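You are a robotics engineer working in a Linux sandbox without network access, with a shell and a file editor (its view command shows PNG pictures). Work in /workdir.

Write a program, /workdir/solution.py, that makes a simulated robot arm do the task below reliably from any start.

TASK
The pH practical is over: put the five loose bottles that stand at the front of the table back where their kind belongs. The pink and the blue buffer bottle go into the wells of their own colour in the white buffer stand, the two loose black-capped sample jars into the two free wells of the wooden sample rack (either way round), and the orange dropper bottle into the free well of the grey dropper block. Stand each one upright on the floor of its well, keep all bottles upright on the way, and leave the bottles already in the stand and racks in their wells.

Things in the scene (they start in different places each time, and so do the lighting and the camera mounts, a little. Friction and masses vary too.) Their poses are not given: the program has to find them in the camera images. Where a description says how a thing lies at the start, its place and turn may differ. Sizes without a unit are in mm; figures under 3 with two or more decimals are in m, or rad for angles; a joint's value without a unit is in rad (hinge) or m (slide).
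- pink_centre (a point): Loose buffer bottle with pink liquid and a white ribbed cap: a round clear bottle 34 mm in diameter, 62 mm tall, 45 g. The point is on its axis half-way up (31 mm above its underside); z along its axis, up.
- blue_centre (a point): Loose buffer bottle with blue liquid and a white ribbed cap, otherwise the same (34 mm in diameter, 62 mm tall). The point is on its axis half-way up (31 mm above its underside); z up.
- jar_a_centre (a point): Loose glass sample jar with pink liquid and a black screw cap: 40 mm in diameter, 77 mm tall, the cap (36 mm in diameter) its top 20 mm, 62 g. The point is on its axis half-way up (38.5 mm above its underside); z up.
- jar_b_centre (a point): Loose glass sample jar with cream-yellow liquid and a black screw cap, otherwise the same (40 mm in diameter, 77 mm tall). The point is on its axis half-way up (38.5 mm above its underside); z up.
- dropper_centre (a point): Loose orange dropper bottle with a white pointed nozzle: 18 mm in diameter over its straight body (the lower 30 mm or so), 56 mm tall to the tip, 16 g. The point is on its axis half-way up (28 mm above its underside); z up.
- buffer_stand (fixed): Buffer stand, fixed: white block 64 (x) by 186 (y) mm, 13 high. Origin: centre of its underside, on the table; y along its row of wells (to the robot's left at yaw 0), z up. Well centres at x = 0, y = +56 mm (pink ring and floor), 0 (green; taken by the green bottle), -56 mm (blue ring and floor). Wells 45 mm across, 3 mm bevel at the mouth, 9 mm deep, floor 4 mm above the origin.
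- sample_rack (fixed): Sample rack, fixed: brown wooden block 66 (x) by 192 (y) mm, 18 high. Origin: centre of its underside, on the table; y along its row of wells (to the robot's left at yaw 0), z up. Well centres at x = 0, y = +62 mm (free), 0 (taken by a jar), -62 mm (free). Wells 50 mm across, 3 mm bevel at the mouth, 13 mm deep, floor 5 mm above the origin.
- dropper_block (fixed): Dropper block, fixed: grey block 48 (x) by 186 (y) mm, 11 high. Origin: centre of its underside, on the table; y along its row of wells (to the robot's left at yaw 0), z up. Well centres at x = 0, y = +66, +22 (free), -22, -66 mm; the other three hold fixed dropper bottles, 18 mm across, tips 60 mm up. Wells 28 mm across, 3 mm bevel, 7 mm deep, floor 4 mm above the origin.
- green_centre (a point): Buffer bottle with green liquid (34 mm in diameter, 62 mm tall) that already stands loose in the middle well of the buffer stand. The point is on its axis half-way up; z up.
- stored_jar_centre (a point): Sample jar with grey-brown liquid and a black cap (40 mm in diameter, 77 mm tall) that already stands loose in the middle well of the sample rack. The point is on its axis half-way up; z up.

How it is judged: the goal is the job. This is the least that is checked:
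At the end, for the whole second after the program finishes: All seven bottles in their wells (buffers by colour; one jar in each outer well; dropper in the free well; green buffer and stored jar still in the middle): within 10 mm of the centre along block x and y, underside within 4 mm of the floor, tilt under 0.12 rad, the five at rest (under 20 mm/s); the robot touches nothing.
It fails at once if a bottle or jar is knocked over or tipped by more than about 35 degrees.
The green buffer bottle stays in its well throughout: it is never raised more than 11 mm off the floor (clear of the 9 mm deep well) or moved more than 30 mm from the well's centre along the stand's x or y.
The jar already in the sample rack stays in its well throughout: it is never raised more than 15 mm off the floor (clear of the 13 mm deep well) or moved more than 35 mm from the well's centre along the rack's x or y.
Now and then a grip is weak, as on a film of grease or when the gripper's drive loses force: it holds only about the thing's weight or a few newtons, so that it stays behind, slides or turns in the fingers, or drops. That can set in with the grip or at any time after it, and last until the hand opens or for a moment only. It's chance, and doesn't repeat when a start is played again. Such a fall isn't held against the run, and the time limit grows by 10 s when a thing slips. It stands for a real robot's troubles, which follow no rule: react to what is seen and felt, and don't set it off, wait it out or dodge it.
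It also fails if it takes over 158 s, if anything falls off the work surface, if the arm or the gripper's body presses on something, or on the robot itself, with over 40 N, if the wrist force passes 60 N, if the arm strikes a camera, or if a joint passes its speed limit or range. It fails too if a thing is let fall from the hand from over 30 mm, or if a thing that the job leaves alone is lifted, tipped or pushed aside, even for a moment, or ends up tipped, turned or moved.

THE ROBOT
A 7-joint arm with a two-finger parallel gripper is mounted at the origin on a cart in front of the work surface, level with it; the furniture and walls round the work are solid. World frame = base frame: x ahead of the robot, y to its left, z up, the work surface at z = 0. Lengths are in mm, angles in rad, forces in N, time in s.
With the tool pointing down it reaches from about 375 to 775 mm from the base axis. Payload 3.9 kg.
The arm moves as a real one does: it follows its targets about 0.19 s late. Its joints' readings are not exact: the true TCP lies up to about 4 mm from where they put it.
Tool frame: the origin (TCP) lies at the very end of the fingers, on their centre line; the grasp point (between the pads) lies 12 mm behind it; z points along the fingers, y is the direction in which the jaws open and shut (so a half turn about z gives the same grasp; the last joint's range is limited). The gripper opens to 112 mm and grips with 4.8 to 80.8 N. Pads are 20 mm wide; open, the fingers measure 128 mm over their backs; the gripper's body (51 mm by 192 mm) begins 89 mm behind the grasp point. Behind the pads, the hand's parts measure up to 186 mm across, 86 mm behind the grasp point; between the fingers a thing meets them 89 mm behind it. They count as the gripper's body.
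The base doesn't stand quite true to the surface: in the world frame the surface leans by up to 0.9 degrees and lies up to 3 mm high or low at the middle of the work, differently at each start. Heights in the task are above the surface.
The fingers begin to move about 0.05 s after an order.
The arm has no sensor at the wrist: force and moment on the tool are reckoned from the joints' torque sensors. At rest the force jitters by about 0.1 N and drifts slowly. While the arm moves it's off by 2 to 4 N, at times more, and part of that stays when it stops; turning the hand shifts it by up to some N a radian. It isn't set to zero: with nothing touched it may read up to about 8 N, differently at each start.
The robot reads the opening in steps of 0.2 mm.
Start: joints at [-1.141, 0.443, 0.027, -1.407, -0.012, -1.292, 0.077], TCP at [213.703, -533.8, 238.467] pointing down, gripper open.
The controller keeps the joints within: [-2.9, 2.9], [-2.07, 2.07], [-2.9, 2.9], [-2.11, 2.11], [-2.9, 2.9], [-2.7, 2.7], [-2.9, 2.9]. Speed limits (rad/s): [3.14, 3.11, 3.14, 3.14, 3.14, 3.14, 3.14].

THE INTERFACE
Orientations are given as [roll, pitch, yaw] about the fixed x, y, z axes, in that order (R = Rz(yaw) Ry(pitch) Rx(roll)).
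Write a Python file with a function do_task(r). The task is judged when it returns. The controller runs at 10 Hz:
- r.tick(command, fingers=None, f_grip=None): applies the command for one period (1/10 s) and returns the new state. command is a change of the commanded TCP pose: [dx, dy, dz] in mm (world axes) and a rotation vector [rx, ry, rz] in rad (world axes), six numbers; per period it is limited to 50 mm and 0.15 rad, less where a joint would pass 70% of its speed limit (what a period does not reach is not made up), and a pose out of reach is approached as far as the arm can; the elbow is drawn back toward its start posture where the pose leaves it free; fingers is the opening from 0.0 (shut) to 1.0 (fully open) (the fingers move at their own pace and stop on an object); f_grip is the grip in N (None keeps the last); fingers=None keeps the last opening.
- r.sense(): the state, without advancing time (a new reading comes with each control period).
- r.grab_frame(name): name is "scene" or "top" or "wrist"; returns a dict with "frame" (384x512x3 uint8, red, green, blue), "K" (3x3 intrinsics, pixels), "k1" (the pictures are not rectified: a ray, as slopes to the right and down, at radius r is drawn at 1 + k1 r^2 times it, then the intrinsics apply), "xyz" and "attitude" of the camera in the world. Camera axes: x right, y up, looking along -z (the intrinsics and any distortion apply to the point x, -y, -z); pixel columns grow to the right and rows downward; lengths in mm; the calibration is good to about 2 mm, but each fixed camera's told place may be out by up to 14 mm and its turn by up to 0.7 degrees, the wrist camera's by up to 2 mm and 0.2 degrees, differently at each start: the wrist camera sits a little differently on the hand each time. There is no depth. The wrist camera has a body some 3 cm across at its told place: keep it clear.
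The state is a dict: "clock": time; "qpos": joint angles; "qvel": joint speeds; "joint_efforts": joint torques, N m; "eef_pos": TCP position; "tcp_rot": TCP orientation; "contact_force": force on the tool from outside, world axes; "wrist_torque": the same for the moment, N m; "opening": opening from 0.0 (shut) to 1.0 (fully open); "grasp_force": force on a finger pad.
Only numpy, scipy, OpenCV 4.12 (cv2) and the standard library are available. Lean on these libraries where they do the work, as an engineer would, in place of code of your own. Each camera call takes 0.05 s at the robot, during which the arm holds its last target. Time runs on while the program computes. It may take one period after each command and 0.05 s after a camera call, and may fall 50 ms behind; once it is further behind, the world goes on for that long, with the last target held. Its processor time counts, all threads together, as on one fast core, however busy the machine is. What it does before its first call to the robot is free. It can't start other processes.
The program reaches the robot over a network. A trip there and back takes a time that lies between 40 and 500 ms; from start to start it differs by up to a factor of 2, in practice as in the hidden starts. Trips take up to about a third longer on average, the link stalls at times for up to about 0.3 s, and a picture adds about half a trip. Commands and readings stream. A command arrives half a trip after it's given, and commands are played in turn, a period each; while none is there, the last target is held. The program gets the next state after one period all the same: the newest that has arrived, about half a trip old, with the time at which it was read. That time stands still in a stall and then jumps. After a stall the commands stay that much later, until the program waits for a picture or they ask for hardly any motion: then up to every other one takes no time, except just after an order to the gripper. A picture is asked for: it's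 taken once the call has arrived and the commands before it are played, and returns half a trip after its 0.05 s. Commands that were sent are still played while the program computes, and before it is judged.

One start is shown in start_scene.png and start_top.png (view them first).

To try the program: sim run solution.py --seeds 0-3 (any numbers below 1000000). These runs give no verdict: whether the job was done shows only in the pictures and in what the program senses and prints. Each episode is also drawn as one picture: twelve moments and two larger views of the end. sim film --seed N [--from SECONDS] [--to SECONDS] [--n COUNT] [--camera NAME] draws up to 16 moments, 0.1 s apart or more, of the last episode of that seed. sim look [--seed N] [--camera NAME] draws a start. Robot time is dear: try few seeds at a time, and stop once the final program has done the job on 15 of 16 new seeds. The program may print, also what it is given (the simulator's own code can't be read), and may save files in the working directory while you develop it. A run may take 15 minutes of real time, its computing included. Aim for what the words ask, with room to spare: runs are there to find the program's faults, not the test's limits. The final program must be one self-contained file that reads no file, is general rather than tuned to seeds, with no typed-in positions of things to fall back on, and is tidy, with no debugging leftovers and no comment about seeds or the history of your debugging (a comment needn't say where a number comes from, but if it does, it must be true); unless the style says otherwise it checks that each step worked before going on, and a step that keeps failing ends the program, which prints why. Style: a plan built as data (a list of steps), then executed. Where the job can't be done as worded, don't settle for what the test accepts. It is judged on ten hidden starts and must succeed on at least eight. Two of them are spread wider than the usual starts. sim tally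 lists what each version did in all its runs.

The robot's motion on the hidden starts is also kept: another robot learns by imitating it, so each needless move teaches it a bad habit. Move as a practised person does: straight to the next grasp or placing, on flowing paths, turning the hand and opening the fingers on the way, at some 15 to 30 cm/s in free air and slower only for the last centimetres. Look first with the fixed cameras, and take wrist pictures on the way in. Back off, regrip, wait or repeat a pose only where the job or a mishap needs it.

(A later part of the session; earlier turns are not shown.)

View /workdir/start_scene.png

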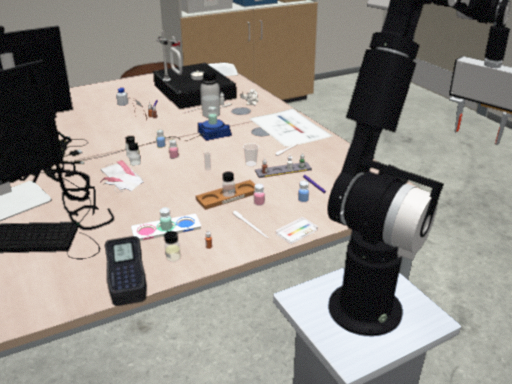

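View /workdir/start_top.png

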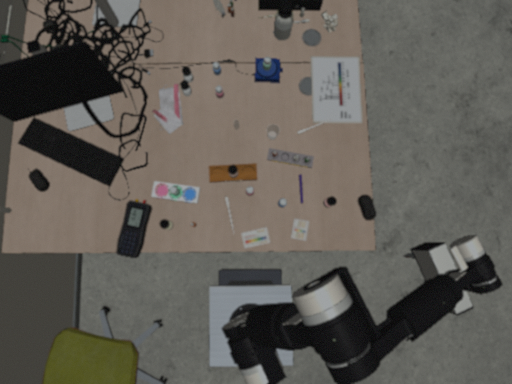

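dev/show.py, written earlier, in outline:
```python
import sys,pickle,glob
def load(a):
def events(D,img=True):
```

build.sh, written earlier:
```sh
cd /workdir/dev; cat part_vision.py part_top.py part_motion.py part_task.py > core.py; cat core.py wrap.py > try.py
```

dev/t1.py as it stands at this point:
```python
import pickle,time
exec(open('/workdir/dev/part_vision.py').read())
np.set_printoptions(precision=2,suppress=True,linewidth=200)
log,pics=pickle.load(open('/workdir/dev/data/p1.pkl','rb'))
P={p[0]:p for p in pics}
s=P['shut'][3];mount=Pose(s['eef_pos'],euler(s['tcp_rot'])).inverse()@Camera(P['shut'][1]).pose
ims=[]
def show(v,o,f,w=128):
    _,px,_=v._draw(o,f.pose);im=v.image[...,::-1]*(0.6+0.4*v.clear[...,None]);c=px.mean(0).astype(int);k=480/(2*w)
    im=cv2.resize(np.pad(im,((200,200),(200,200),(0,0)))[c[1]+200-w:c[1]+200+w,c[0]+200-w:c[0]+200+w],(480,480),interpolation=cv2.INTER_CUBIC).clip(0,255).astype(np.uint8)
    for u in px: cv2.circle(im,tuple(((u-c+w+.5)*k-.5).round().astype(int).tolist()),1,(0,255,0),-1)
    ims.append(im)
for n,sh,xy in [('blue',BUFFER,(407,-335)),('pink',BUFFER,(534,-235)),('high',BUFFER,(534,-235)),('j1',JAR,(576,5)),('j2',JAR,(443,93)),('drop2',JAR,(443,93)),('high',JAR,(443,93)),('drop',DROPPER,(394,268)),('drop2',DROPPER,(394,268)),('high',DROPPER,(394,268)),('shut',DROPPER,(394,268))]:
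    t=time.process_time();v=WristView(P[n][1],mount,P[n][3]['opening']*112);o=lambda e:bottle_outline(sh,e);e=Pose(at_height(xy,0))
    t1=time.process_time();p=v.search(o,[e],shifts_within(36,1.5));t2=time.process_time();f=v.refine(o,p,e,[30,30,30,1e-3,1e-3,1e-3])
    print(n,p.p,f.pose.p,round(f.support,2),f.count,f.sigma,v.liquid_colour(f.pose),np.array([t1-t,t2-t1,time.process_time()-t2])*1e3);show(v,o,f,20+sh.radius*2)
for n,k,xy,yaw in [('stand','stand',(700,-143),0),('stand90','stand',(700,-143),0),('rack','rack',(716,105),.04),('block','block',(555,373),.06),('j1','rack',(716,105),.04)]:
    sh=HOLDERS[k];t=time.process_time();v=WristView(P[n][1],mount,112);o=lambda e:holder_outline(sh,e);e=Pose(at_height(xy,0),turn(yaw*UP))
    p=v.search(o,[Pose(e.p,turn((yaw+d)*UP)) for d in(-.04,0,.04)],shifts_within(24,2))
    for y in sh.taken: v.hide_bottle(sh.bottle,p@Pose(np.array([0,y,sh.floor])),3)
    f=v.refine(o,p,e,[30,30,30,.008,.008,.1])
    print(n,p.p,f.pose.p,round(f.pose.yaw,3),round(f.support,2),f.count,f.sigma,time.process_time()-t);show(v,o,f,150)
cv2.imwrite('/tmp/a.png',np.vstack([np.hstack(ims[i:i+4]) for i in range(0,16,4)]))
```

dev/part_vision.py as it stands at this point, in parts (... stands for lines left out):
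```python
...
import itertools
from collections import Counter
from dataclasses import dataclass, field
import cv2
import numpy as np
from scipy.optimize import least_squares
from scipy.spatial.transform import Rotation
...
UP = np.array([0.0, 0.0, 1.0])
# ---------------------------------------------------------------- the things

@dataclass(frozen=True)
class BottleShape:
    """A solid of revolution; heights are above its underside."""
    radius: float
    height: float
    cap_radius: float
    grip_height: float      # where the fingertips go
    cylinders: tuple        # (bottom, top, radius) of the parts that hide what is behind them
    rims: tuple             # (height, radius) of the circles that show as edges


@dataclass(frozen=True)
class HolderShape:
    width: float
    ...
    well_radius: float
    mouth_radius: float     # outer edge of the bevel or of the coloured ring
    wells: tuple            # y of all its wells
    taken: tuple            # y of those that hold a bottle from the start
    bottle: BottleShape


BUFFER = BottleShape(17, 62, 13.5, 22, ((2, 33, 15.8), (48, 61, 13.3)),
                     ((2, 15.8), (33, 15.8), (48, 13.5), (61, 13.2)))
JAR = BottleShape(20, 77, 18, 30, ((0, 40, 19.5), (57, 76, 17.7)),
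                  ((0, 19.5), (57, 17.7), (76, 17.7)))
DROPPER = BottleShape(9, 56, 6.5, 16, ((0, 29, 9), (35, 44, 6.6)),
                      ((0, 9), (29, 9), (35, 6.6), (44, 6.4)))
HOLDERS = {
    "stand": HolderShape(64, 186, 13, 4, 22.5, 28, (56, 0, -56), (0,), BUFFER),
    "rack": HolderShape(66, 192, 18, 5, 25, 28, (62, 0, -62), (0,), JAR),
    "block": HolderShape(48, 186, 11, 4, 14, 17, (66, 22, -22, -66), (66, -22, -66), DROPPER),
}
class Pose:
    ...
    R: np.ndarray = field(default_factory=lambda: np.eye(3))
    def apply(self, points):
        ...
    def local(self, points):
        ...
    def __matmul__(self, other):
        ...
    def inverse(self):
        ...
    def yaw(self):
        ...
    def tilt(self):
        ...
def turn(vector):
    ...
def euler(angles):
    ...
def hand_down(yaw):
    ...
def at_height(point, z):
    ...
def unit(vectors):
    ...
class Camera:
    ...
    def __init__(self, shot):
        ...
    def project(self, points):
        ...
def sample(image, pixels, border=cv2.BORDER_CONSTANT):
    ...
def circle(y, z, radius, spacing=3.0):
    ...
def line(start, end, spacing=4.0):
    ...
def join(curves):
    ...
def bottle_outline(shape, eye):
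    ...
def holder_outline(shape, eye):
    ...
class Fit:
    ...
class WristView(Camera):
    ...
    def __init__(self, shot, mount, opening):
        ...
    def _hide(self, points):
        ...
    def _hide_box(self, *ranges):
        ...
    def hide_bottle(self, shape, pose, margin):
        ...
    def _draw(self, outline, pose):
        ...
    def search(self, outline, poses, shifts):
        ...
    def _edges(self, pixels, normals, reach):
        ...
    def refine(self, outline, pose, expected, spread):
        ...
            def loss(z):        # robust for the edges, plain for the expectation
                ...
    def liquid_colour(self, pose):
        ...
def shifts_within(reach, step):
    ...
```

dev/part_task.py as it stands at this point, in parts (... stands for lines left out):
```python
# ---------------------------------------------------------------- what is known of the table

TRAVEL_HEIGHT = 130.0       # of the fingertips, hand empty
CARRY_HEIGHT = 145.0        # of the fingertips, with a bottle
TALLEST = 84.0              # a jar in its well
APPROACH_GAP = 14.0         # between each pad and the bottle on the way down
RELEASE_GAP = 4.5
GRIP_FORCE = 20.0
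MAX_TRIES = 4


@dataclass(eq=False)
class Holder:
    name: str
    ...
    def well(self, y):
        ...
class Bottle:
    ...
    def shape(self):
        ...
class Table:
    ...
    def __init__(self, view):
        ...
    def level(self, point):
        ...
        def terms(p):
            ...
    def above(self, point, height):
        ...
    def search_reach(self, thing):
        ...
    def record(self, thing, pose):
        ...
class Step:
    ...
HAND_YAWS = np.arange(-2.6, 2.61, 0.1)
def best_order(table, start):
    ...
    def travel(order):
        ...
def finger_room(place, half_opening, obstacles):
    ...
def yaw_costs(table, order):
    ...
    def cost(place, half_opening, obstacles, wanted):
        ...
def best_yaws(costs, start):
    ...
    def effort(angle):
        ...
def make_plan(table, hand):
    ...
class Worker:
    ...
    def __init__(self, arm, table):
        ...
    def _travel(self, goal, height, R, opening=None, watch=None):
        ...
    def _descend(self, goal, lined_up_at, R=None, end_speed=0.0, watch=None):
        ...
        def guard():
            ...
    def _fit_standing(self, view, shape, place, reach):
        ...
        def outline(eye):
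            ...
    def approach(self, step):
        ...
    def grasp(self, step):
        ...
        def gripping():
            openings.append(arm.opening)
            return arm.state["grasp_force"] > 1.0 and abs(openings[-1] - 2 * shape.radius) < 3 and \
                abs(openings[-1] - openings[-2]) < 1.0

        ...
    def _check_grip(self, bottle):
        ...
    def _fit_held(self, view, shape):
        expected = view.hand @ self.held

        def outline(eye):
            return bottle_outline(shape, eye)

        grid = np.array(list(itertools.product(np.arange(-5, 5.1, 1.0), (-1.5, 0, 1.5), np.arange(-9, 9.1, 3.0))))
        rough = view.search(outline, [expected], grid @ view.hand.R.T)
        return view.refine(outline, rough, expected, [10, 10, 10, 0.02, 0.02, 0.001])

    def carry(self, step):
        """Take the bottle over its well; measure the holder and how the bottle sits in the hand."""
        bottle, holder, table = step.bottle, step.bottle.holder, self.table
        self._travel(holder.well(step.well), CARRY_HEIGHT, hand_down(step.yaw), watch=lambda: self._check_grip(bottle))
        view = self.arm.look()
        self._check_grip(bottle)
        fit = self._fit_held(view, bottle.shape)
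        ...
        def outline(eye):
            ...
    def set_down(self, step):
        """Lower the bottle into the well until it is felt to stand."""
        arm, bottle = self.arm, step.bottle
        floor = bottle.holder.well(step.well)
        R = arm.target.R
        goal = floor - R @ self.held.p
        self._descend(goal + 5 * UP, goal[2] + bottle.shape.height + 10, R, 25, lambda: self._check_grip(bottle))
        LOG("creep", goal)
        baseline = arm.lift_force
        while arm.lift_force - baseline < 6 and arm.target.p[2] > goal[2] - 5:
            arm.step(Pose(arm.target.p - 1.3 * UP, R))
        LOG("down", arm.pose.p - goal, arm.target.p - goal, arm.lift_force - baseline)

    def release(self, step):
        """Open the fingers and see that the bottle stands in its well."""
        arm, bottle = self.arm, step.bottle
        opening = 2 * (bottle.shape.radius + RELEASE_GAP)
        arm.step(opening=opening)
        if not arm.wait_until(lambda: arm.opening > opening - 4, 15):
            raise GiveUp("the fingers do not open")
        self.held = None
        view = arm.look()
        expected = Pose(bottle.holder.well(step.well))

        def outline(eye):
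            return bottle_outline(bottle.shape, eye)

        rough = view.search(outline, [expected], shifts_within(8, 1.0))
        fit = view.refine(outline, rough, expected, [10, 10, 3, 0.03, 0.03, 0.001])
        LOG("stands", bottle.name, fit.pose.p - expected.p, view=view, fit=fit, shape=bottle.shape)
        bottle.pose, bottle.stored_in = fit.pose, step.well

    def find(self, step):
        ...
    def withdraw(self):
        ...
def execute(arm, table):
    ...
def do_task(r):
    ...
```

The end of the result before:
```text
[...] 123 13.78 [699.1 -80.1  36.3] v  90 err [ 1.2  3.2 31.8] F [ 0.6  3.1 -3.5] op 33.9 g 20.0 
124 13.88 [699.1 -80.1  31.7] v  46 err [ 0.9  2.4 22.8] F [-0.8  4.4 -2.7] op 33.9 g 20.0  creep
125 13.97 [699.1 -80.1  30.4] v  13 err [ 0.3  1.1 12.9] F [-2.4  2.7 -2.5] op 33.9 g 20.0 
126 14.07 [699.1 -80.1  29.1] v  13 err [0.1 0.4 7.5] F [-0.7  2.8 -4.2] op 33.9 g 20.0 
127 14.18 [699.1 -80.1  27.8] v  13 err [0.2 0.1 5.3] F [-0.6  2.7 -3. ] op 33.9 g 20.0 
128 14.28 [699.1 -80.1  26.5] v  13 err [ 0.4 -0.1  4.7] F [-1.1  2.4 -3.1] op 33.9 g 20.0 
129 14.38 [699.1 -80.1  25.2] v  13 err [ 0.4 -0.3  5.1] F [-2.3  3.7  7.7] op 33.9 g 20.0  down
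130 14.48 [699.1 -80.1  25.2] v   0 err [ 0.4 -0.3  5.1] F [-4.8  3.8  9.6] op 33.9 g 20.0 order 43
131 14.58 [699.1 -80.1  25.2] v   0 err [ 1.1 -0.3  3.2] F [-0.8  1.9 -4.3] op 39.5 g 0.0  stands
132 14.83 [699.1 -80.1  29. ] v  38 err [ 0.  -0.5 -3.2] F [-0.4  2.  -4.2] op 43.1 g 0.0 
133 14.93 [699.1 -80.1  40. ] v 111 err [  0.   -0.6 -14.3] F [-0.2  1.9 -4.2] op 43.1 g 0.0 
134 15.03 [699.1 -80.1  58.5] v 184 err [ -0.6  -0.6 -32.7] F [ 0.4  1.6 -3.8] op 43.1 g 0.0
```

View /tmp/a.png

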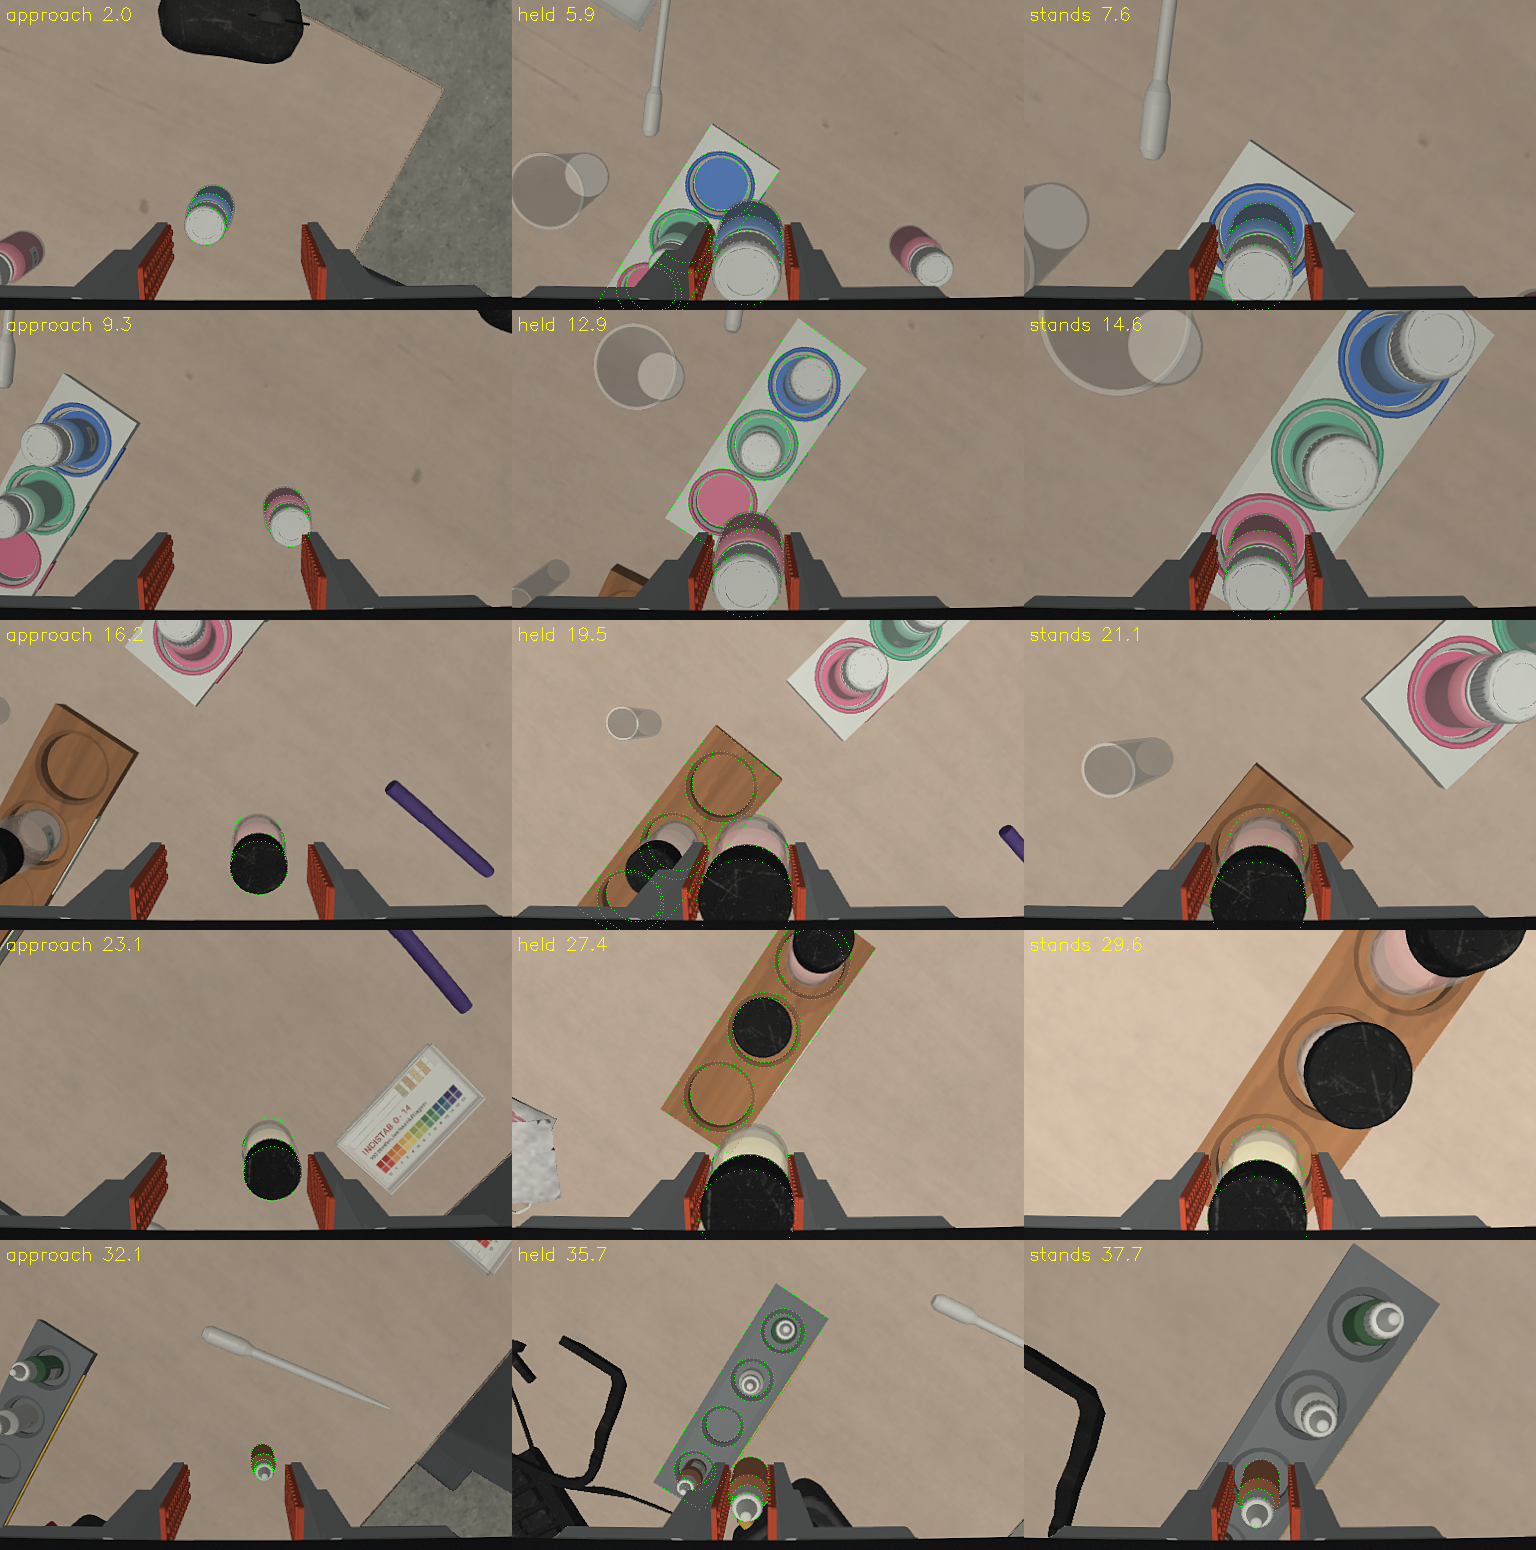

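```bash
cd /workdir; python3 dev/show.py -1 158 194; python3 dev/show.py -1 218 272; python3 dev/show.py -1 300 350
```

```text
158 17.57 [572.7  10.5  32.2] v   0 err [ 0.4 -0.4  1.6] F [-1.5 -0.9 -4.8] op 68.0 g 0.0 order 0
159 17.68 [572.7  10.5  32.2] v   0 err [ 0.2 -0.4  1.2] F [-2.1 -0.6 -5.1] op 67.5 g 0.0 
160 17.78 [572.7  10.5  32.2] v   0 err [ 0.  -0.4  0.9] F [-2.2  0.2 -4.6] op 58.5 g 0.0 
161 17.88 [572.7  10.5  32.2] v   0 err [-0.2 -0.4  0.7] F [-2.1  0.5 -4.9] op 46.4 g 0.0 
162 17.98 [572.7  10.5  32.2] v   0 err [-0.4 -0.4  0.5] F [-1.6  0.6 -2.4] op 38.6 g 20.0 
163 18.08 [572.7  10.5  32.2] v   0 err [-0.5 -0.4  0.5] F [-0.7  0.8 -2. ] op 38.6 g 20.0  grasp
164 18.18 [572.7  10.5  36.4] v  42 err [-0.6 -0.4 -3.7] F [-0.4  0.9 -0.8] op 38.6 g 20.0 
165 18.28 [572.7  10.5  48.9] v 124 err [ -0.7  -0.5 -16.2] F [-0.   0.8  0.3] op 38.6 g 20.0 
166 18.38 [572.7  10.5  69.6] v 207 err [ -0.8  -0.5 -36.8] F [-0.6  0.3 -0.8] op 38.6 g 20.0 
167 18.48 [572.7  10.5  94.1] v 245 err [ -2.3  -0.4 -60.1] F [-0.3  0.6 -5.6] op 38.6 g 20.0 
168 18.58 [573.2  10.6 113.9] v 198 err [ -3.5  -0.5 -69.5] F [-0.4  1.6 -5.4] op 38.6 g 20.0 
169 18.68 [577.3  11.7 128.8] v 155 err [ -6.3  -1.7 -65.2] F [-2.3  3.  -4.1] op 38.6 g 20.0 
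170 18.77 [585.9  13.9 139.5] v 139 err [-13.9  -3.9 -56.1] F [-0.1  2.9 -5. ] op 38.6 g 20.0 
171 18.88 [598.8  17.3 145.7] v 147 err [-25.3  -7.4 -42.1] F [ 0.2  0.4 -4.1] op 38.6 g 20.0 
172 18.98 [616.5  22.  147.4] v 184 err [-39.3 -12.  -27.3] F [-2.   0.6 -4. ] op 38.6 g 20.0 
173 19.08 [641.1  28.5 147.5] v 254 err [-55.8 -14.9 -13.5] F [-0.8  1.7 -3.8] op 38.6 g 20.0 
174 19.18 [664.6  34.7 146.5] v 244 err [-66.3 -16.1  -1.2] F [-3.5  2.6 -4.3] op 38.6 g 20.0 
175 19.27 [683.3  39.6 144.2] v 194 err [-69.2 -16.1   5.9] F [-1.2  2.  -4.3] op 38.6 g 20.0 
176 19.38 [697.1  43.3 141.7] v 145 err [-61.8 -13.8   9.8] F [-2.2  1.6 -5.7] op 38.6 g 20.0 
177 19.48 [706.2  45.7 139.6] v  96 err [-47.5  -9.6  10.8] F [-0.9  2.5 -2.8] op 38.6 g 20.0  held holder
178 19.79 [710.8  47.4 129.1] v 116 err [-10.    0.5  13.9] F [-1.4  2.  -3.6] op 38.6 g 20.0 
179 19.90 [714.3  48.8 110.6] v 189 err [-9.3 -0.9 30.4] F [-1.3  2.  -2.9] op 38.6 g 20.0 
180 19.99 [714.4  48.8  90.8] v 198 err [-7.1 -1.2 44. ] F [-1.3  2.3 -1.1] op 38.6 g 20.0 
181 20.09 [714.4  48.8  71.2] v 196 err [-2.2 -0.6 49.7] F [-1.   3.7 -3.6] op 38.6 g 20.0 
182 20.19 [714.4  48.8  55.6] v 156 err [ 1.5  0.4 47.8] F [-0.8  1.7 -3.4] op 38.6 g 20.0 
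183 20.29 [714.4  48.8  45.1] v 104 err [ 1.7  1.6 38.9] F [-1.5  1.6 -4.2] op 38.6 g 20.0 
184 20.40 [714.4  48.8  39.9] v  52 err [ 1.6  2.3 25.9] F [-0.8  1.7 -3.2] op 38.6 g 20.0  creep
185 20.49 [714.4  48.8  38.6] v  13 err [ 1.1  0.3 15.2] F [ 0.1  1.7 -5.2] op 38.6 g 20.0 
186 20.60 [714.4  48.8  37.3] v  13 err [ 0.5 -1.5  7.8] F [-0.3  2.5 -4. ] op 38.6 g 20.0 
187 20.70 [714.4  48.8  36. ] v  13 err [ 0.5 -2.4  5.4] F [-0.2  2.5 -4.6] op 38.6 g 20.0 
188 20.79 [714.4  48.8  34.7] v  13 err [ 0.6 -2.4  5. ] F [-0.6  2.6 -3.2] op 38.6 g 20.0 
189 20.89 [714.4  48.8  33.4] v  13 err [ 0.6 -1.7  4.9] F [-2.3  0.7  4.7] op 38.6 g 20.0  down
190 21.00 [714.4  48.8  33.4] v   0 err [ 0.7 -1.8  4.9] F [-4.3  1.4  6.4] op 38.6 g 20.0 order 49
191 21.10 [714.4  48.8  33.4] v   0 err [ 1.1 -1.2  3. ] F [-1.5  1.9 -3. ] op 45.2 g 0.0  stands
192 21.33 [714.4  48.8  37.4] v  40 err [ 0.2 -0.5 -3.4] F [-1.8  2.7 -1.7] op 49.0 g 0.0 
193 21.43 [714.4  48.8  49.1] v 117 err [  0.2  -1.  -15.1] F [-1.5  2.8 -1.9] op 49.0 g 0.0 
218 24.06 [437.2  96.7  32.3] v  21 err [ 2.1  0.3 45.9] F [-0.9  1.1 -5.2] op 68.0 g 0.0 
219 24.37 [437.2  96.7  32.3] v   0 err [ 0.6 -0.2 12.9] F [-0.1  0.2 -2.2] op 68.0 g 0.0 
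220 24.47 [437.2  96.7  32.3] v   0 err [ 0.9 -0.1 10.3] F [-2.   0.7 -1.9] op 68.0 g 0.0 
221 24.56 [437.2  96.7  32.3] v   0 err [ 0.9 -0.1  6.8] F [-2.   3.2 -2.2] op 68.0 g 0.0 
222 24.66 [437.2  96.7  32.3] v   0 err [ 0.3 -0.3  3.2] F [-2.2  3.1 -2. ] op 68.0 g 0.0 
223 24.77 [437.2  96.7  32.3] v   0 err [ 0.  -0.4  1.4] F [-3.4  3.1 -2.5] op 68.0 g 0.0 
224 24.87 [437.2  96.7  32.3] v   0 err [-0.  -0.4  0.9] F [-3.2  3.1 -2.4] op 68.0 g 0.0 order 0
225 24.96 [437.2  96.7  32.3] v   0 err [-0.2 -0.4  0.7] F [-3.3  3.1 -2.4] op 68.0 g 0.0 
226 25.06 [437.2  96.7  32.3] v   0 err [-0.4 -0.5  0.6] F [-2.9  2.6 -2.4] op 68.0 g 0.0 
227 25.16 [437.2  96.7  32.3] v   0 err [-0.7 -0.6  0.4] F [-2.7  2.8 -2.8] op 63.0 g 0.0 
228 25.27 [437.2  96.7  32.3] v   0 err [-1.  -0.7  0.3] F [-2.8  2.6 -3.2] op 50.4 g 0.0 
229 25.37 [437.2  96.7  32.3] v   0 err [-1.2 -0.7  0.2] F [-2.4  3.  -2.8] op 38.1 g 0.0 
230 25.46 [437.2  96.7  32.3] v   0 err [-1.3 -0.8  0.1] F [-2.   2.9 -1.2] op 37.2 g 19.9  grasp
231 25.56 [437.2  96.7  36.3] v  40 err [-1.4 -0.9 -3.8] F [-3.   2.4 -1.6] op 37.2 g 19.9 
232 25.67 [437.2  96.7  48. ] v 117 err [ -1.   -0.7 -15.5] F [-2.1  2.5 -3. ] op 37.2 g 19.9 
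233 25.76 [437.2  96.7  67.5] v 195 err [ -0.6  -0.5 -35. ] F [-2.2  2.5 -2.4] op 37.2 g 19.9 
234 25.87 [437.2  96.7  91.2] v 237 err [  0.1  -0.4 -58.4] F [-2.8  2.6 -2.7] op 37.2 g 19.9 
235 25.97 [437.3  96.7 110.7] v 195 err [ -0.4  -0.6 -76.8] F [-1.7  1.4 -3.1] op 37.2 g 19.9 
236 26.07 [440.3  97.6 126. ] v 156 err [ -4.9  -1.8 -84.8] F [-1.6  2.4 -3.5] op 37.2 g 19.9 
237 26.16 [447.3  99.6 137.5] v 136 err [-11.4  -3.3 -82.1] F [-1.   0.  -5.8] op 37.2 g 19.9 
238 26.27 [458.4 102.8 144.9] v 138 err [-21.9  -5.5 -68. ] F [-1.7  1.8 -5.8] op 37.2 g 19.9 
239 26.37 [474.3 107.3 148.1] v 168 err [-37.   -9.3 -51.2] F [-2.1  1.  -3.8] op 37.2 g 19.9 
240 26.46 [497.6 114.  148.4] v 242 err [-58.2 -15.3 -35.5] F [-1.7  0.7 -4.4] op 37.2 g 19.9 
241 26.56 [525.  121.9 148.6] v 285 err [-80.7 -21.6 -21.6] F [-1.9  1.5 -3.8] op 37.2 g 19.9 
242 26.66 [552.5 129.7 148.7] v 285 err [-99.4 -26.7 -10.5] F [-2.9  2.  -4. ] op 37.2 g 19.9 
243 26.76 [579.9 137.6 148.9] v 285 err [-113.1  -30.8   -1.4] F [-1.2  0.4 -3.9] op 37.2 g 19.9 
244 26.87 [607.3 145.5 149.1] v 285 err [-119.8  -32.4    2.5] F [-3.3  1.3 -4.1] op 37.2 g 19.9 
245 26.92 [633.8 153.1 149.2] v 275 err [-134.7  -36.5    3.1] F [-2.1  1.5 -4.5] op 37.2 g 19.9 
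246 26.92 [656.  159.4 148.1] v 232 err [-156.9  -42.9    4.3] F [-2.1  1.5 -4.5] op 37.2 g 19.9 
247 27.17 [673.7 164.5 145.9] v 185 err [-109.   -28.6    7.6] F [-0.9  3.9 -3.3] op 37.2 g 19.9 
248 27.27 [686.8 168.3 143.5] v 139 err [-94.9 -24.4  10.4] F [-0.1  1.3 -5. ] op 37.2 g 19.9 
249 27.37 [695.5 170.7 141.5] v  92 err [-77.1 -19.   12.4] F [-1.   0.3 -3.3] op 37.2 g 19.9  held holder
250 27.81 [700.3 171.9 132.7] v 101 err [-10.2   1.   12.8] F [-2.1  1.2 -3.5] op 37.2 g 19.9 
251 27.91 [705.8 173.2 117.2] v 165 err [-11.9  -0.2  26.5] F [-2.   2.5 -2.9] op 37.2 g 19.9 
252 28.02 [706.7 173.4  99.4] v 178 err [-9.1 -0.8 38.1] F [-1.5  2.3 -2.5] op 37.2 g 19.9 
253 28.12 [706.7 173.4  81.6] v 178 err [-4.8 -0.7 42.8] F [-2.   2.6 -3. ] op 37.2 g 19.9 
254 28.21 [706.7 173.4  64.7] v 169 err [ 0.2  0.  45.8] F [-0.8  2.5 -3.8] op 37.2 g 19.9 
255 28.32 [706.7 173.4  51.8] v 129 err [ 1.2 -0.1 39.6] F [-0.4  1.9 -3.4] op 37.2 g 19.9 
256 28.42 [706.7 173.4  43.2] v  87 err [ 1.1 -0.  31.3] F [-0.7  2.3 -3.9] op 37.2 g 19.9 
257 28.42 [706.7 173.4  38.7] v  45 err [ 1.1 -0.  35.8] F [-0.7  2.3 -3.9] op 37.2 g 19.9  creep
258 28.42 [706.7 173.4  37.4] v  13 err [ 1.1 -0.  37.1] F [-0.7  2.3 -3.9] op 37.2 g 19.9 
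259 28.71 [706.7 173.4  36.1] v  13 err [-0.  -0.5  9.9] F [ 0.7  3.8 -4.2] op 37.2 g 19.9 
260 28.81 [706.7 173.4  34.8] v  13 err [ 0.4 -0.4 10. ] F [ 0.1  4.4 -3.5] op 37.2 g 19.9 
261 28.91 [706.7 173.4  33.5] v  13 err [ 0.7 -0.6  9.5] F [-0.5  3.2 -3. ] op 37.2 g 19.9 
262 29.02 [706.7 173.4  32.2] v  13 err [ 0.3 -0.3  7.9] F [-0.4  2.8 -3.2] op 37.2 g 19.9 
263 29.11 [706.7 173.4  30.9] v  13 err [ 0.2 -0.3  7.6] F [-2.6  1.8  6.8] op 37.2 g 20.1  down
264 29.22 [706.7 173.4  30.9] v   0 err [ 0.3 -0.3  7.6] F [-4.5  1.7 10. ] op 37.2 g 20.2 order 49
265 29.32 [706.7 173.4  30.9] v   0 err [ 0.4 -0.4  7.6] F [-6.4  2.1 18.7] op 37.2 g 20.3 
266 29.42 [706.7 173.4  30.9] v   0 err [ 0.4 -0.4  7.5] F [-8.4  2.  25.3] op 37.2 g 20.4 
267 29.52 [706.7 173.4  30.9] v   0 err [ 1.5 -0.   5.5] F [-0.7  2.  -1.1] op 40.5 g 0.0 
268 29.61 [706.7 173.4  30.9] v   0 err [ 0.3 -0.2  1.7] F [-1.9  2.4 -4.3] op 47.6 g 0.0  stands
269 30.10 [706.7 173.4  34.8] v  39 err [-0.1 -0.4 -3.9] F [-0.6  2.3 -3.7] op 49.0 g 0.0 
270 30.15 [706.7 173.4  46.3] v 115 err [ -0.1  -0.4 -15.4] F [-0.6  2.4 -3.7] op 49.0 g 0.0 
271 30.15 [706.7 173.4  65.4] v 191 err [ -0.1  -0.4 -34.4] F [-0.6  2.4 -3.7] op 49.0 g 0.0 
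300 33.52 [385.1 270.6  20.5] v   0 err [ 0.4 -0.2  2.6] F [-1.1  3.1 -3.5] op 45.9 g 0.0 
301 33.62 [385.1 270.6  20.5] v   0 err [ 0.3 -0.2  1.7] F [-0.9  2.7 -3.9] op 45.9 g 0.0 order 0
302 33.73 [385.1 270.6  20.5] v   0 err [ 0.2 -0.3  1.2] F [-0.9  2.9 -3.5] op 40.0 g 0.0 
303 33.83 [385.1 270.6  20.5] v   0 err [-0.1 -0.5  0.9] F [-0.7  2.8 -3.4] op 28.4 g 0.0 
304 33.92 [385.1 270.6  20.5] v   0 err [-0.3 -0.7  0.7] F [-1.3  2.1 -0.9] op 17.8 g 20.3 
305 34.02 [385.1 270.6  20.5] v   0 err [-0.4 -0.8  0.6] F [-0.4  2.9  0.8] op 17.5 g 20.0  grasp
306 34.12 [385.1 270.6  24.6] v  41 err [-0.6 -0.9 -3.7] F [-0.3  2.4 -1.7] op 17.8 g 10.5 
307 34.23 [385.1 270.6  36.8] v 122 err [ -0.8  -1.1 -16. ] F [-0.7  2.2 -3. ] op 17.8 g 8.6 
308 34.33 [385.1 270.6  57. ] v 202 err [ -1.6  -1.9 -35.6] F [-0.5  2.  -4.7] op 17.8 g 8.6 
309 34.42 [385.1 270.6  82.4] v 254 err [ -2.5  -2.6 -53.4] F [-0.3  0.1 -4.3] op 17.8 g 8.6 
310 34.52 [385.1 270.6 103.7] v 213 err [ -1.7  -1.8 -58.3] F [-0.6  2.6 -2.8] op 17.8 g 8.6 
311 34.62 [386.2 271.4 120.6] v 170 err [ -2.4  -1.8 -53.9] F [-0.1  2.6 -3.2] op 17.8 g 8.6 
312 34.73 [390.4 274.8 133.9] v 143 err [ -6.2  -4.2 -45.6] F [-0.4  1.8 -4. ] op 17.8 g 8.6 
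313 34.83 [398.1 280.8 143.2] v 136 err [-13.1  -9.  -36.1] F [-0.8  1.1 -2.9] op 17.8 g 8.6 
314 34.92 [409.2 289.6 148.3] v 150 err [-21.4 -14.9 -25.8] F [-0.1  0.9 -4. ] op 17.8 g 8.6 
315 35.02 [425.6 302.5 149.4] v 210 err [-32.6 -23.8 -15.8] F [-1.4  2.5 -5.4] op 17.8 g 8.6 
316 35.12 [447.6 319.9 149.6] v 280 err [-44.9 -33.7  -4.8] F [-1.2  1.3 -3.4] op 17.8 g 8.6 
317 35.23 [470.4 337.9 149.9] v 291 err [-52.9 -39.4   1.2] F [-1.9  0.7 -3. ] op 17.8 g 8.6 
318 35.33 [492.6 355.4 150.1] v 283 err [-56.9 -42.    3. ] F [-1.7  1.6 -2.9] op 17.8 g 8.6 
319 35.42 [511.4 370.2 149. ] v 239 err [-54.6 -39.9   4.8] F [-0.8  0.4 -3.8] op 17.8 g 8.6 
320 35.52 [526.3 382.  146.7] v 191 err [-49.8 -35.9   7. ] F [-0.1  1.1 -3.8] op 17.8 g 8.6 
321 35.62 [537.3 390.7 144.3] v 143 err [-39.5 -27.5   8.5] F [-0.   2.7 -3.3] op 17.8 g 8.6 
322 35.72 [544.6 396.4 142.4] v  94 err [-31.5 -21.    8.7] F [-2.3  2.6 -1.9] op 17.8 g 8.6  held holder
323 36.02 [544.7 397.4 131.5] v 109 err [-4.6 -1.1 13.4] F [-0.6  2.  -0.6] op 17.8 g 8.6 
324 36.12 [544.7 398.9 113.7] v 179 err [-2.4 -2.1 29.5] F [ 0.4  2.2 -0.5] op 17.8 g 8.6 
325 36.23 [544.8 400.3  94.9] v 189 err [-0.3 -2.6 42.4] F [ 1.8  3.3 -1.8] op 17.8 g 8.6 
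326 36.33 [544.9 400.9  76. ] v 189 err [ 1.4 -1.5 47.4] F [-1.   2.5 -3.2] op 17.8 g 8.6 
327 36.42 [544.9 400.9  57.7] v 184 err [ 1.2 -1.4 48.8] F [-1.6  2.3 -3.7] op 17.8 g 8.6 
328 36.52 [544.9 400.9  43.3] v 143 err [ 1.3 -0.8 44.5] F [-0.7  2.4 -3.3] op 17.8 g 8.6 
329 36.62 [544.9 400.9  33.7] v  96 err [ 1.2 -0.5 34.6] F [-2.5  2.8 -3.6] op 17.8 g 8.6 
330 36.73 [544.9 400.9  28.9] v  49 err [ 1.  -0.4 23.8] F [-1.7  1.7 -4.1] op 17.8 g 8.6  creep
331 36.83 [544.9 400.9  27.6] v  13 err [ 0.6 -0.6 13.1] F [ 0.3  2.1 -1.6] op 17.8 g 8.6 
332 36.92 [544.9 400.9  26.3] v  13 err [ 0.5 -0.7  7.7] F [ 1.1  2.4 -3.1] op 17.8 g 8.6 
333 37.02 [544.9 400.9  25. ] v  13 err [ 0.6 -0.8  5.1] F [-0.3  2.5 -4.4] op 17.8 g 8.6 
334 37.12 [544.9 400.9  23.7] v  13 err [ 0.8 -0.7  4.6] F [ 0.   2.  -2.6] op 17.8 g 8.6 
335 37.22 [544.9 400.9  22.4] v  13 err [ 0.7 -0.6  4.6] F [-0.2  1.  -2.3] op 17.8 g 8.6 
336 37.33 [544.9 400.9  21.1] v  13 err [ 0.4 -0.2  4.4] F [-0.3  0.3 -1.8] op 17.8 g 8.6 
337 37.42 [544.9 400.9  19.8] v  13 err [0.2 0.1 4.3] F [ 0.6  0.2 -1.3] op 17.8 g 8.6 
338 37.52 [544.9 400.9  18.5] v  13 err [0.1 0.1 4.2] F [ 0.4  0.6 -1.2] op 18.0 g 8.6  down
339 37.62 [544.9 400.9  18.5] v   0 err [ 0.1 -0.1  2.8] F [ 0.6  0.2 -2.1] op 18.0 g 8.6 order 27
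340 37.73 [544.9 400.9  18.5] v   0 err [-0.2 -0.4  1.4] F [-0.9 -0.  -2. ] op 23.7 g 0.0  stands
341 37.98 [544.9 400.9  22.4] v  40 err [ 0.  -0.4 -3.3] F [-0.8  0.4 -1.9] op 27.0 g 0.0 
342 38.08 [544.9 400.9  34.1] v 117 err [  0.   -0.5 -15. ] F [-0.9  0.6 -1.9] op 27.0 g 0.0 
343 38.17 [544.9 400.9  53.6] v 195 err [ -0.3  -0.7 -34.5] F [-0.   0.7 -1.7] op 27.0 g 0.0 
344 38.27 [544.9 400.9  78.4] v 248 err [ -3.3  -3.6 -54.7] F [ 1.4  1.8 -5.6] op 27.0 g 0.0 
345 38.38 [544.9 400.9  99.4] v 210 err [ -2.1  -3.5 -58.7] F [-0.2  1.2 -3.2] op 27.0 g 0.0 
346 38.48 [544.9 400.9 115.7] v 164 err [ -0.8  -2.2 -50.8] F [-1.   2.7 -3.7] op 27.0 g 0.0 
347 38.58 [544.9 400.9 127.4] v 117 err [ -0.9  -1.2 -42.9] F [-0.8  1.5 -2.9] op 27.0 g 0.0 
348 38.67 [544.9 400.9 134.5] v  70 err [ -1.2  -0.3 -31.7] F [-0.8  4.7 -3.4] op 27.0 g 0.0 
349 38.78 [544.9 400.9 136.9] v  24 err [ -1.4   0.2 -18.8] F [-0.5  0.4 -3.8] op 27.0 g 0.0
```

```bash
cd /workdir; python3 - <<'E'
s=open('dev/part_vision.py').read()
s=s.replace("    cap_radius: float\n","    cap_radius: float\n    weight: float\n")
s=s.replace("BottleShape(17, 62, 13.5, 22,","BottleShape(17, 62, 13.5, 0.44, 22,").replace("BottleShape(20, 77, 18, 30,","BottleShape(20, 77, 18, 0.61, 30,").replace("BottleShape(9, 56, 6.5, 16,","BottleShape(9, 56, 6.5, 0.16, 16,")
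open('dev/part_vision.py','w').write(s)
s=open('dev/part_task.py').read()
s=s.replace("GRIP_FORCE = 20.0","GRIP_FORCE = 16.0")
s=s.replace("abs(openings[-1] - 2 * shape.radius) < 3 and","-5 < openings[-1] - 2 * shape.radius < 2.5 and")
a=s.index("        self._descend(goal + 5 * UP");b=s.index("    def release")
s=s[:a]+'''        self._descend(goal + 3 * UP, goal[2] + bottle.shape.height + 10, R, 20, lambda: self._check_grip(bottle))
        LOG("creep", goal)
        baseline = arm.lift_force
        def touching():
            return arm.lift_force - baseline > 4
        for depth in (1.0, 2.5, 4.0):
            while arm.target.p[2] > goal[2] - depth + 0.1 and not touching():
                arm.step(Pose(at_height(goal, max(arm.target.p[2] - 1.5, goal[2] - depth)), R))
            arm.wait_until(lambda: touching() or arm.pose.p[2] < arm.target.p[2] + 1.5, 8)
            if touching():
                break
        LOG("down", arm.pose.p - goal, arm.target.p - goal, arm.lift_force - baseline)

'''+s[b:]
s=s.replace('''        rough = view.search(outline, [expected], grid @ view.hand.R.T)
        return view.refine(outline, rough, expected, [10, 10, 10, 0.02, 0.02, 0.001])
''','''        rough = view.search(outline, [expected], grid @ view.hand.R.T)
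        fit = view.refine(outline, rough, expected, [10, 10, 10, 0.02, 0.02, 0.001])
        if fit.support > 0.7:
            return fit
        pivot = view.hand.apply([0, 0, -8])
        poses = [Pose(pivot, turn(a * view.hand.R[:, 1])) @ Pose(expected.p - pivot - slide * UP, expected.R)
                 for a in np.arange(-0.48, 0.5, 0.12) for slide in np.arange(0, shape.height - shape.grip_height, 12)]
        rough = view.search(outline, poses, grid[grid[:, 1] == 0] @ view.hand.R.T)
        return view.refine(outline, rough, rough, [10, 10, 10, 0.1, 0.1, 0.001])
''')
open('dev/part_task.py','w').write(s)
E
cat > dev/sum.py <<'E'
from show import *
for a in sys.argv[1:]:
    D=load(a);print('==',a)
    g=np.array([t[2]['grasp_force'] for t in D['ticks']]);op=np.array([t[2]['opening']*112 for t in D['ticks']]);F=np.array([t[2]['contact_force'][2] for t in D['ticks']])
    row='';t0=0
    for e in D['events']:
        t=e['tag'];A=e['a'];tl=lambda:Pose(e['p'],e['R']).tilt
        if t=='approach': row+='\n%-10s t%4.1f err%s s%.2f'%(A[0],e['t'],(e['p']-A[1])[:2].round(),e['support'])
        elif t=='grasp': t0=e['tick'];row+=' w%.1f'%A[1]
        elif t=='held': row+=' held%s tl%.2f s%.2f'%(A[2]-A[1],tl(),e['support'])
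        elif t=='holder': row+=' H%s s%.2f'%(e['p']-A[1],e['support'])
        elif t=='down': row+=' dn%s F%.0f gmin%.1f dw%.1f'%(A[0],F[e['tick']-1:e['tick']+5].max()-np.median(F[e['tick']-9:e['tick']-3]),g[t0:e['tick']].min(),np.ptp(op[t0:e['tick']]))
        elif t=='stands': row+=' st%s tl%.2f s%.2f'%(A[1],tl(),e['support'])
        elif t!='creep': row+=' <%s@%d%s>'%(t,e['tick'],' s%.2f tl%.2f'%(e['support'],tl()) if 'p' in e else '')
    print(row[1:])
E
sh dev/build.sh; sim run dev/try.py --seeds 5,9,20,41 2>&1 | grep -v drawn; cd dev; python3 sum.py -4 -3 -2 -1
```

```text
seed 5: ran (14.57 s, 0.48 s of it while the program computed)
  peaks (forces smoothed over 0.04 s; joint_speed as a share of its limit): {'wrist_N': 12.08, 'joint_speed': 0.21}
  printed:
    Stopped: the rack is not seen where it was expected.
    /workdir/dev/data/run_1799219253967671.pkl
seed 9: ran (42.86 s, 0.61 s of it while the program computed)
  peaks (forces smoothed over 0.04 s; joint_speed as a share of its limit): {'wrist_N': 14.24, 'joint_speed': 0.3}
  printed:
    carry (pink): it slipped out of the fingers
    All five bottles stand in their wells.
    /workdir/dev/data/run_1799219296473701.pkl
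seed 20: ran (38.23 s, 0.47 s of it while the program computed)
  peaks (forces smoothed over 0.04 s; joint_speed as a share of its limit): {'wrist_N': 35.18, 'joint_speed': 0.29}
  printed:
    All five bottles stand in their wells.
    /workdir/dev/data/run_1799219281541220.pkl
seed 41: ran (36.76 s, 0.38 s of it while the program computed)
  peaks (forces smoothed over 0.04 s; joint_speed as a share of its limit): {'wrist_N': 30.11, 'joint_speed': 0.28}
  printed:
    All five bottles stand in their wells.
    /workdir/dev/data/run_1799219280877107.pkl
4 run
== -4
pink       t 2.1 err[10. -2.] s0.97 w34.1 held[-0.5 -1.3 -1.2] tl0.03 s0.81 H[ 1.6  0.4 -4.1] s0.97 dn[ 0.6 -0.3  2.5] F12 gmin16.0 dw0.0 st[ 0.5 -0.1  2.4] tl0.03 s0.84
second jar t 8.8 err[-2. -1.] s0.93 w37.9 held[-0.2 -0.8 -1.2] tl0.01 s0.81 H[-1.9  3.2 -0.5] s0.40
== -3
blue       t 1.8 err[17. -2.] s0.78 w34.1 held[  3.5  -1.5 -13.2] tl0.01 s0.88 H[-3.4 -1.8  2.1] s0.95 dn[ 0.7 -0.4  8.4] F29 gmin16.0 dw0.0 st[-0.3  0.7  3. ] tl0.01 s0.82
pink       t 9.5 err[-1. -2.] s0.90 w34.1 held[ 0.7 -1.5 -2.8] tl0.01 s0.83 H[ 1.   0.2 -0.4] s0.91 dn[ 0.5 -0.3  2.5] F14 gmin16.0 dw0.0 st[ 0.4 -0.3  2.6] tl0.01 s0.87
second jar t15.9 err[0. 2.] s0.88 w38.1 held[-0.4 -1.4  0. ] tl0.01 s0.75 H[3.2 1.1 3.4] s1.00 dn[ 0.4 -0.1  0.2] F9 gmin16.0 dw0.0 st[ 1.7 -0.3  3.8] tl0.01 s0.87
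first jar  t23.0 err[-1.  1.] s0.76 w38.1 held[-0.  -0.9 -2.3] tl0.01 s0.86 H[-1.1  0.2  0.7] s1.00 dn[ 0.4 -0.4  1.9] F13 gmin15.9 dw0.0 st[-0.5  2.7  1.5] tl0.04 s0.74
dropper    t29.9 err[ 7. -4.] s0.87 w17.8 held[ 1.9 -1.8 -4.6] tl0.02 s0.90 H[-2.9 -2.1  2.2] s1.00 dn[ 0.6 -0.8  3. ] F25 gmin16.0 dw0.0 st[ 0.1 -0.5  2.1] tl0.03 s0.93
== -2
blue       t 2.0 err[ 9. 20.] s0.82 w34.1 held[ 2.4 -1.8 -7.8] tl0.02 s0.77 H[-5.3 -4.1  3.7] s0.88 dn[ 0.6 -0.3  6.4] F31 gmin16.0 dw0.0 st[-0.6 -0.5  0.6] tl0.02 s0.60
dropper    t 8.9 err[ 8. -0.] s0.86 w17.5 held[-0.3 -2.2 -0.2] tl0.02 s0.81 H[-1.6 -3.  -0.8] s0.92 dn[ 0.2 -0.2  0.4] F3 gmin16.0 dw0.0 st[ 0.9 -1.7  2.1] tl0.02 s0.89
pink       t16.7 err[-2. -1.] s0.77 w34.1 held[ 0.5 -1.8 -3.5] tl0.01 s0.85 H[ 1.6 -0.3  0.5] s0.94 dn[ 0.4 -0.4  5.4] F35 gmin16.0 dw0.0 st[-0.1 -1.6  5.4] tl0.01 s0.78
second jar t23.6 err[-1. -3.] s0.78 w38.1 held[ 0.  -1.3 -2.7] tl0.01 s0.79 H[-1.2  1.6  0.9] s0.94 dn[ 0.5 -0.7  3.5] F26 gmin16.0 dw0.0 st[ 0.3 -0.4  4. ] tl0.01 s0.79
first jar  t30.6 err[-2.  0.] s0.72 w38.6 held[ 0.3 -1.7 -5. ] tl0.02 s0.81 H[-1.2  0.3  0.7] s0.96 dn[ 0.5 -0.8  5.6] F35 gmin16.0 dw0.2 st[ 0.2 -0.2  4.1] tl0.01 s0.79
== -1
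blue       t 2.0 err[-7. -4.] s0.88 w34.1 held[ 0.6 -0.6 -3.4] tl0.01 s0.78 H[-1.5  0.7 -0.6] s0.99 dn[ 0.4 -0.8  4.3] F15 gmin16.0 dw0.0 st[ 0.2 -0.5  3.4] tl0.02 s0.81
second jar t 9.0 err[-2. -0.] s0.70 w38.4 held[-5.9 -1.1  0.5] tl0.24 s0.80 H[-3.   3.1 -1.5] s0.90 dn[-0.   1.   5.1] F10 gmin15.9 dw0.0 st[ 4.3 -0.4  1.9] tl0.01 s0.61
pink       t16.7 err[-4. -3.] s0.89 w34.1 <find@182 s0.90 tl0.00>
pink       t20.4 err[-0.  0.] s0.94 w34.1 held[ 0.2 -0.5 -3.6] tl0.01 s0.90 H[ 0.8 -1.4  1.3] s0.95 dn[ 0.5 -0.5  2.3] F12 gmin16.0 dw0.0 st[ 0.5 -0.4  2.3] tl0.02 s0.87
dropper    t28.5 err[9. 2.] s0.96 w17.5 held[ 1.7 -0.7 -3. ] tl0.01 s0.98 H[ 0.1  2.1 -0.5] s1.00 dn[0.5 0.6 2.6] F15 gmin16.0 dw0.0 st[0.2 0.7 2. ] tl0.02 s0.97
first jar  t34.8 err[-4.  1.] s0.84 w38.6 held[-0.5 -2.2  3.9] tl0.22 s0.67 H[ 0.6 -0.7 -0.7] s0.82 dn[ 0.  -0.3 -2.9] F2 gmin16.0 dw0.0 st[0.  0.2 2.2] tl0.04 s0.66
```

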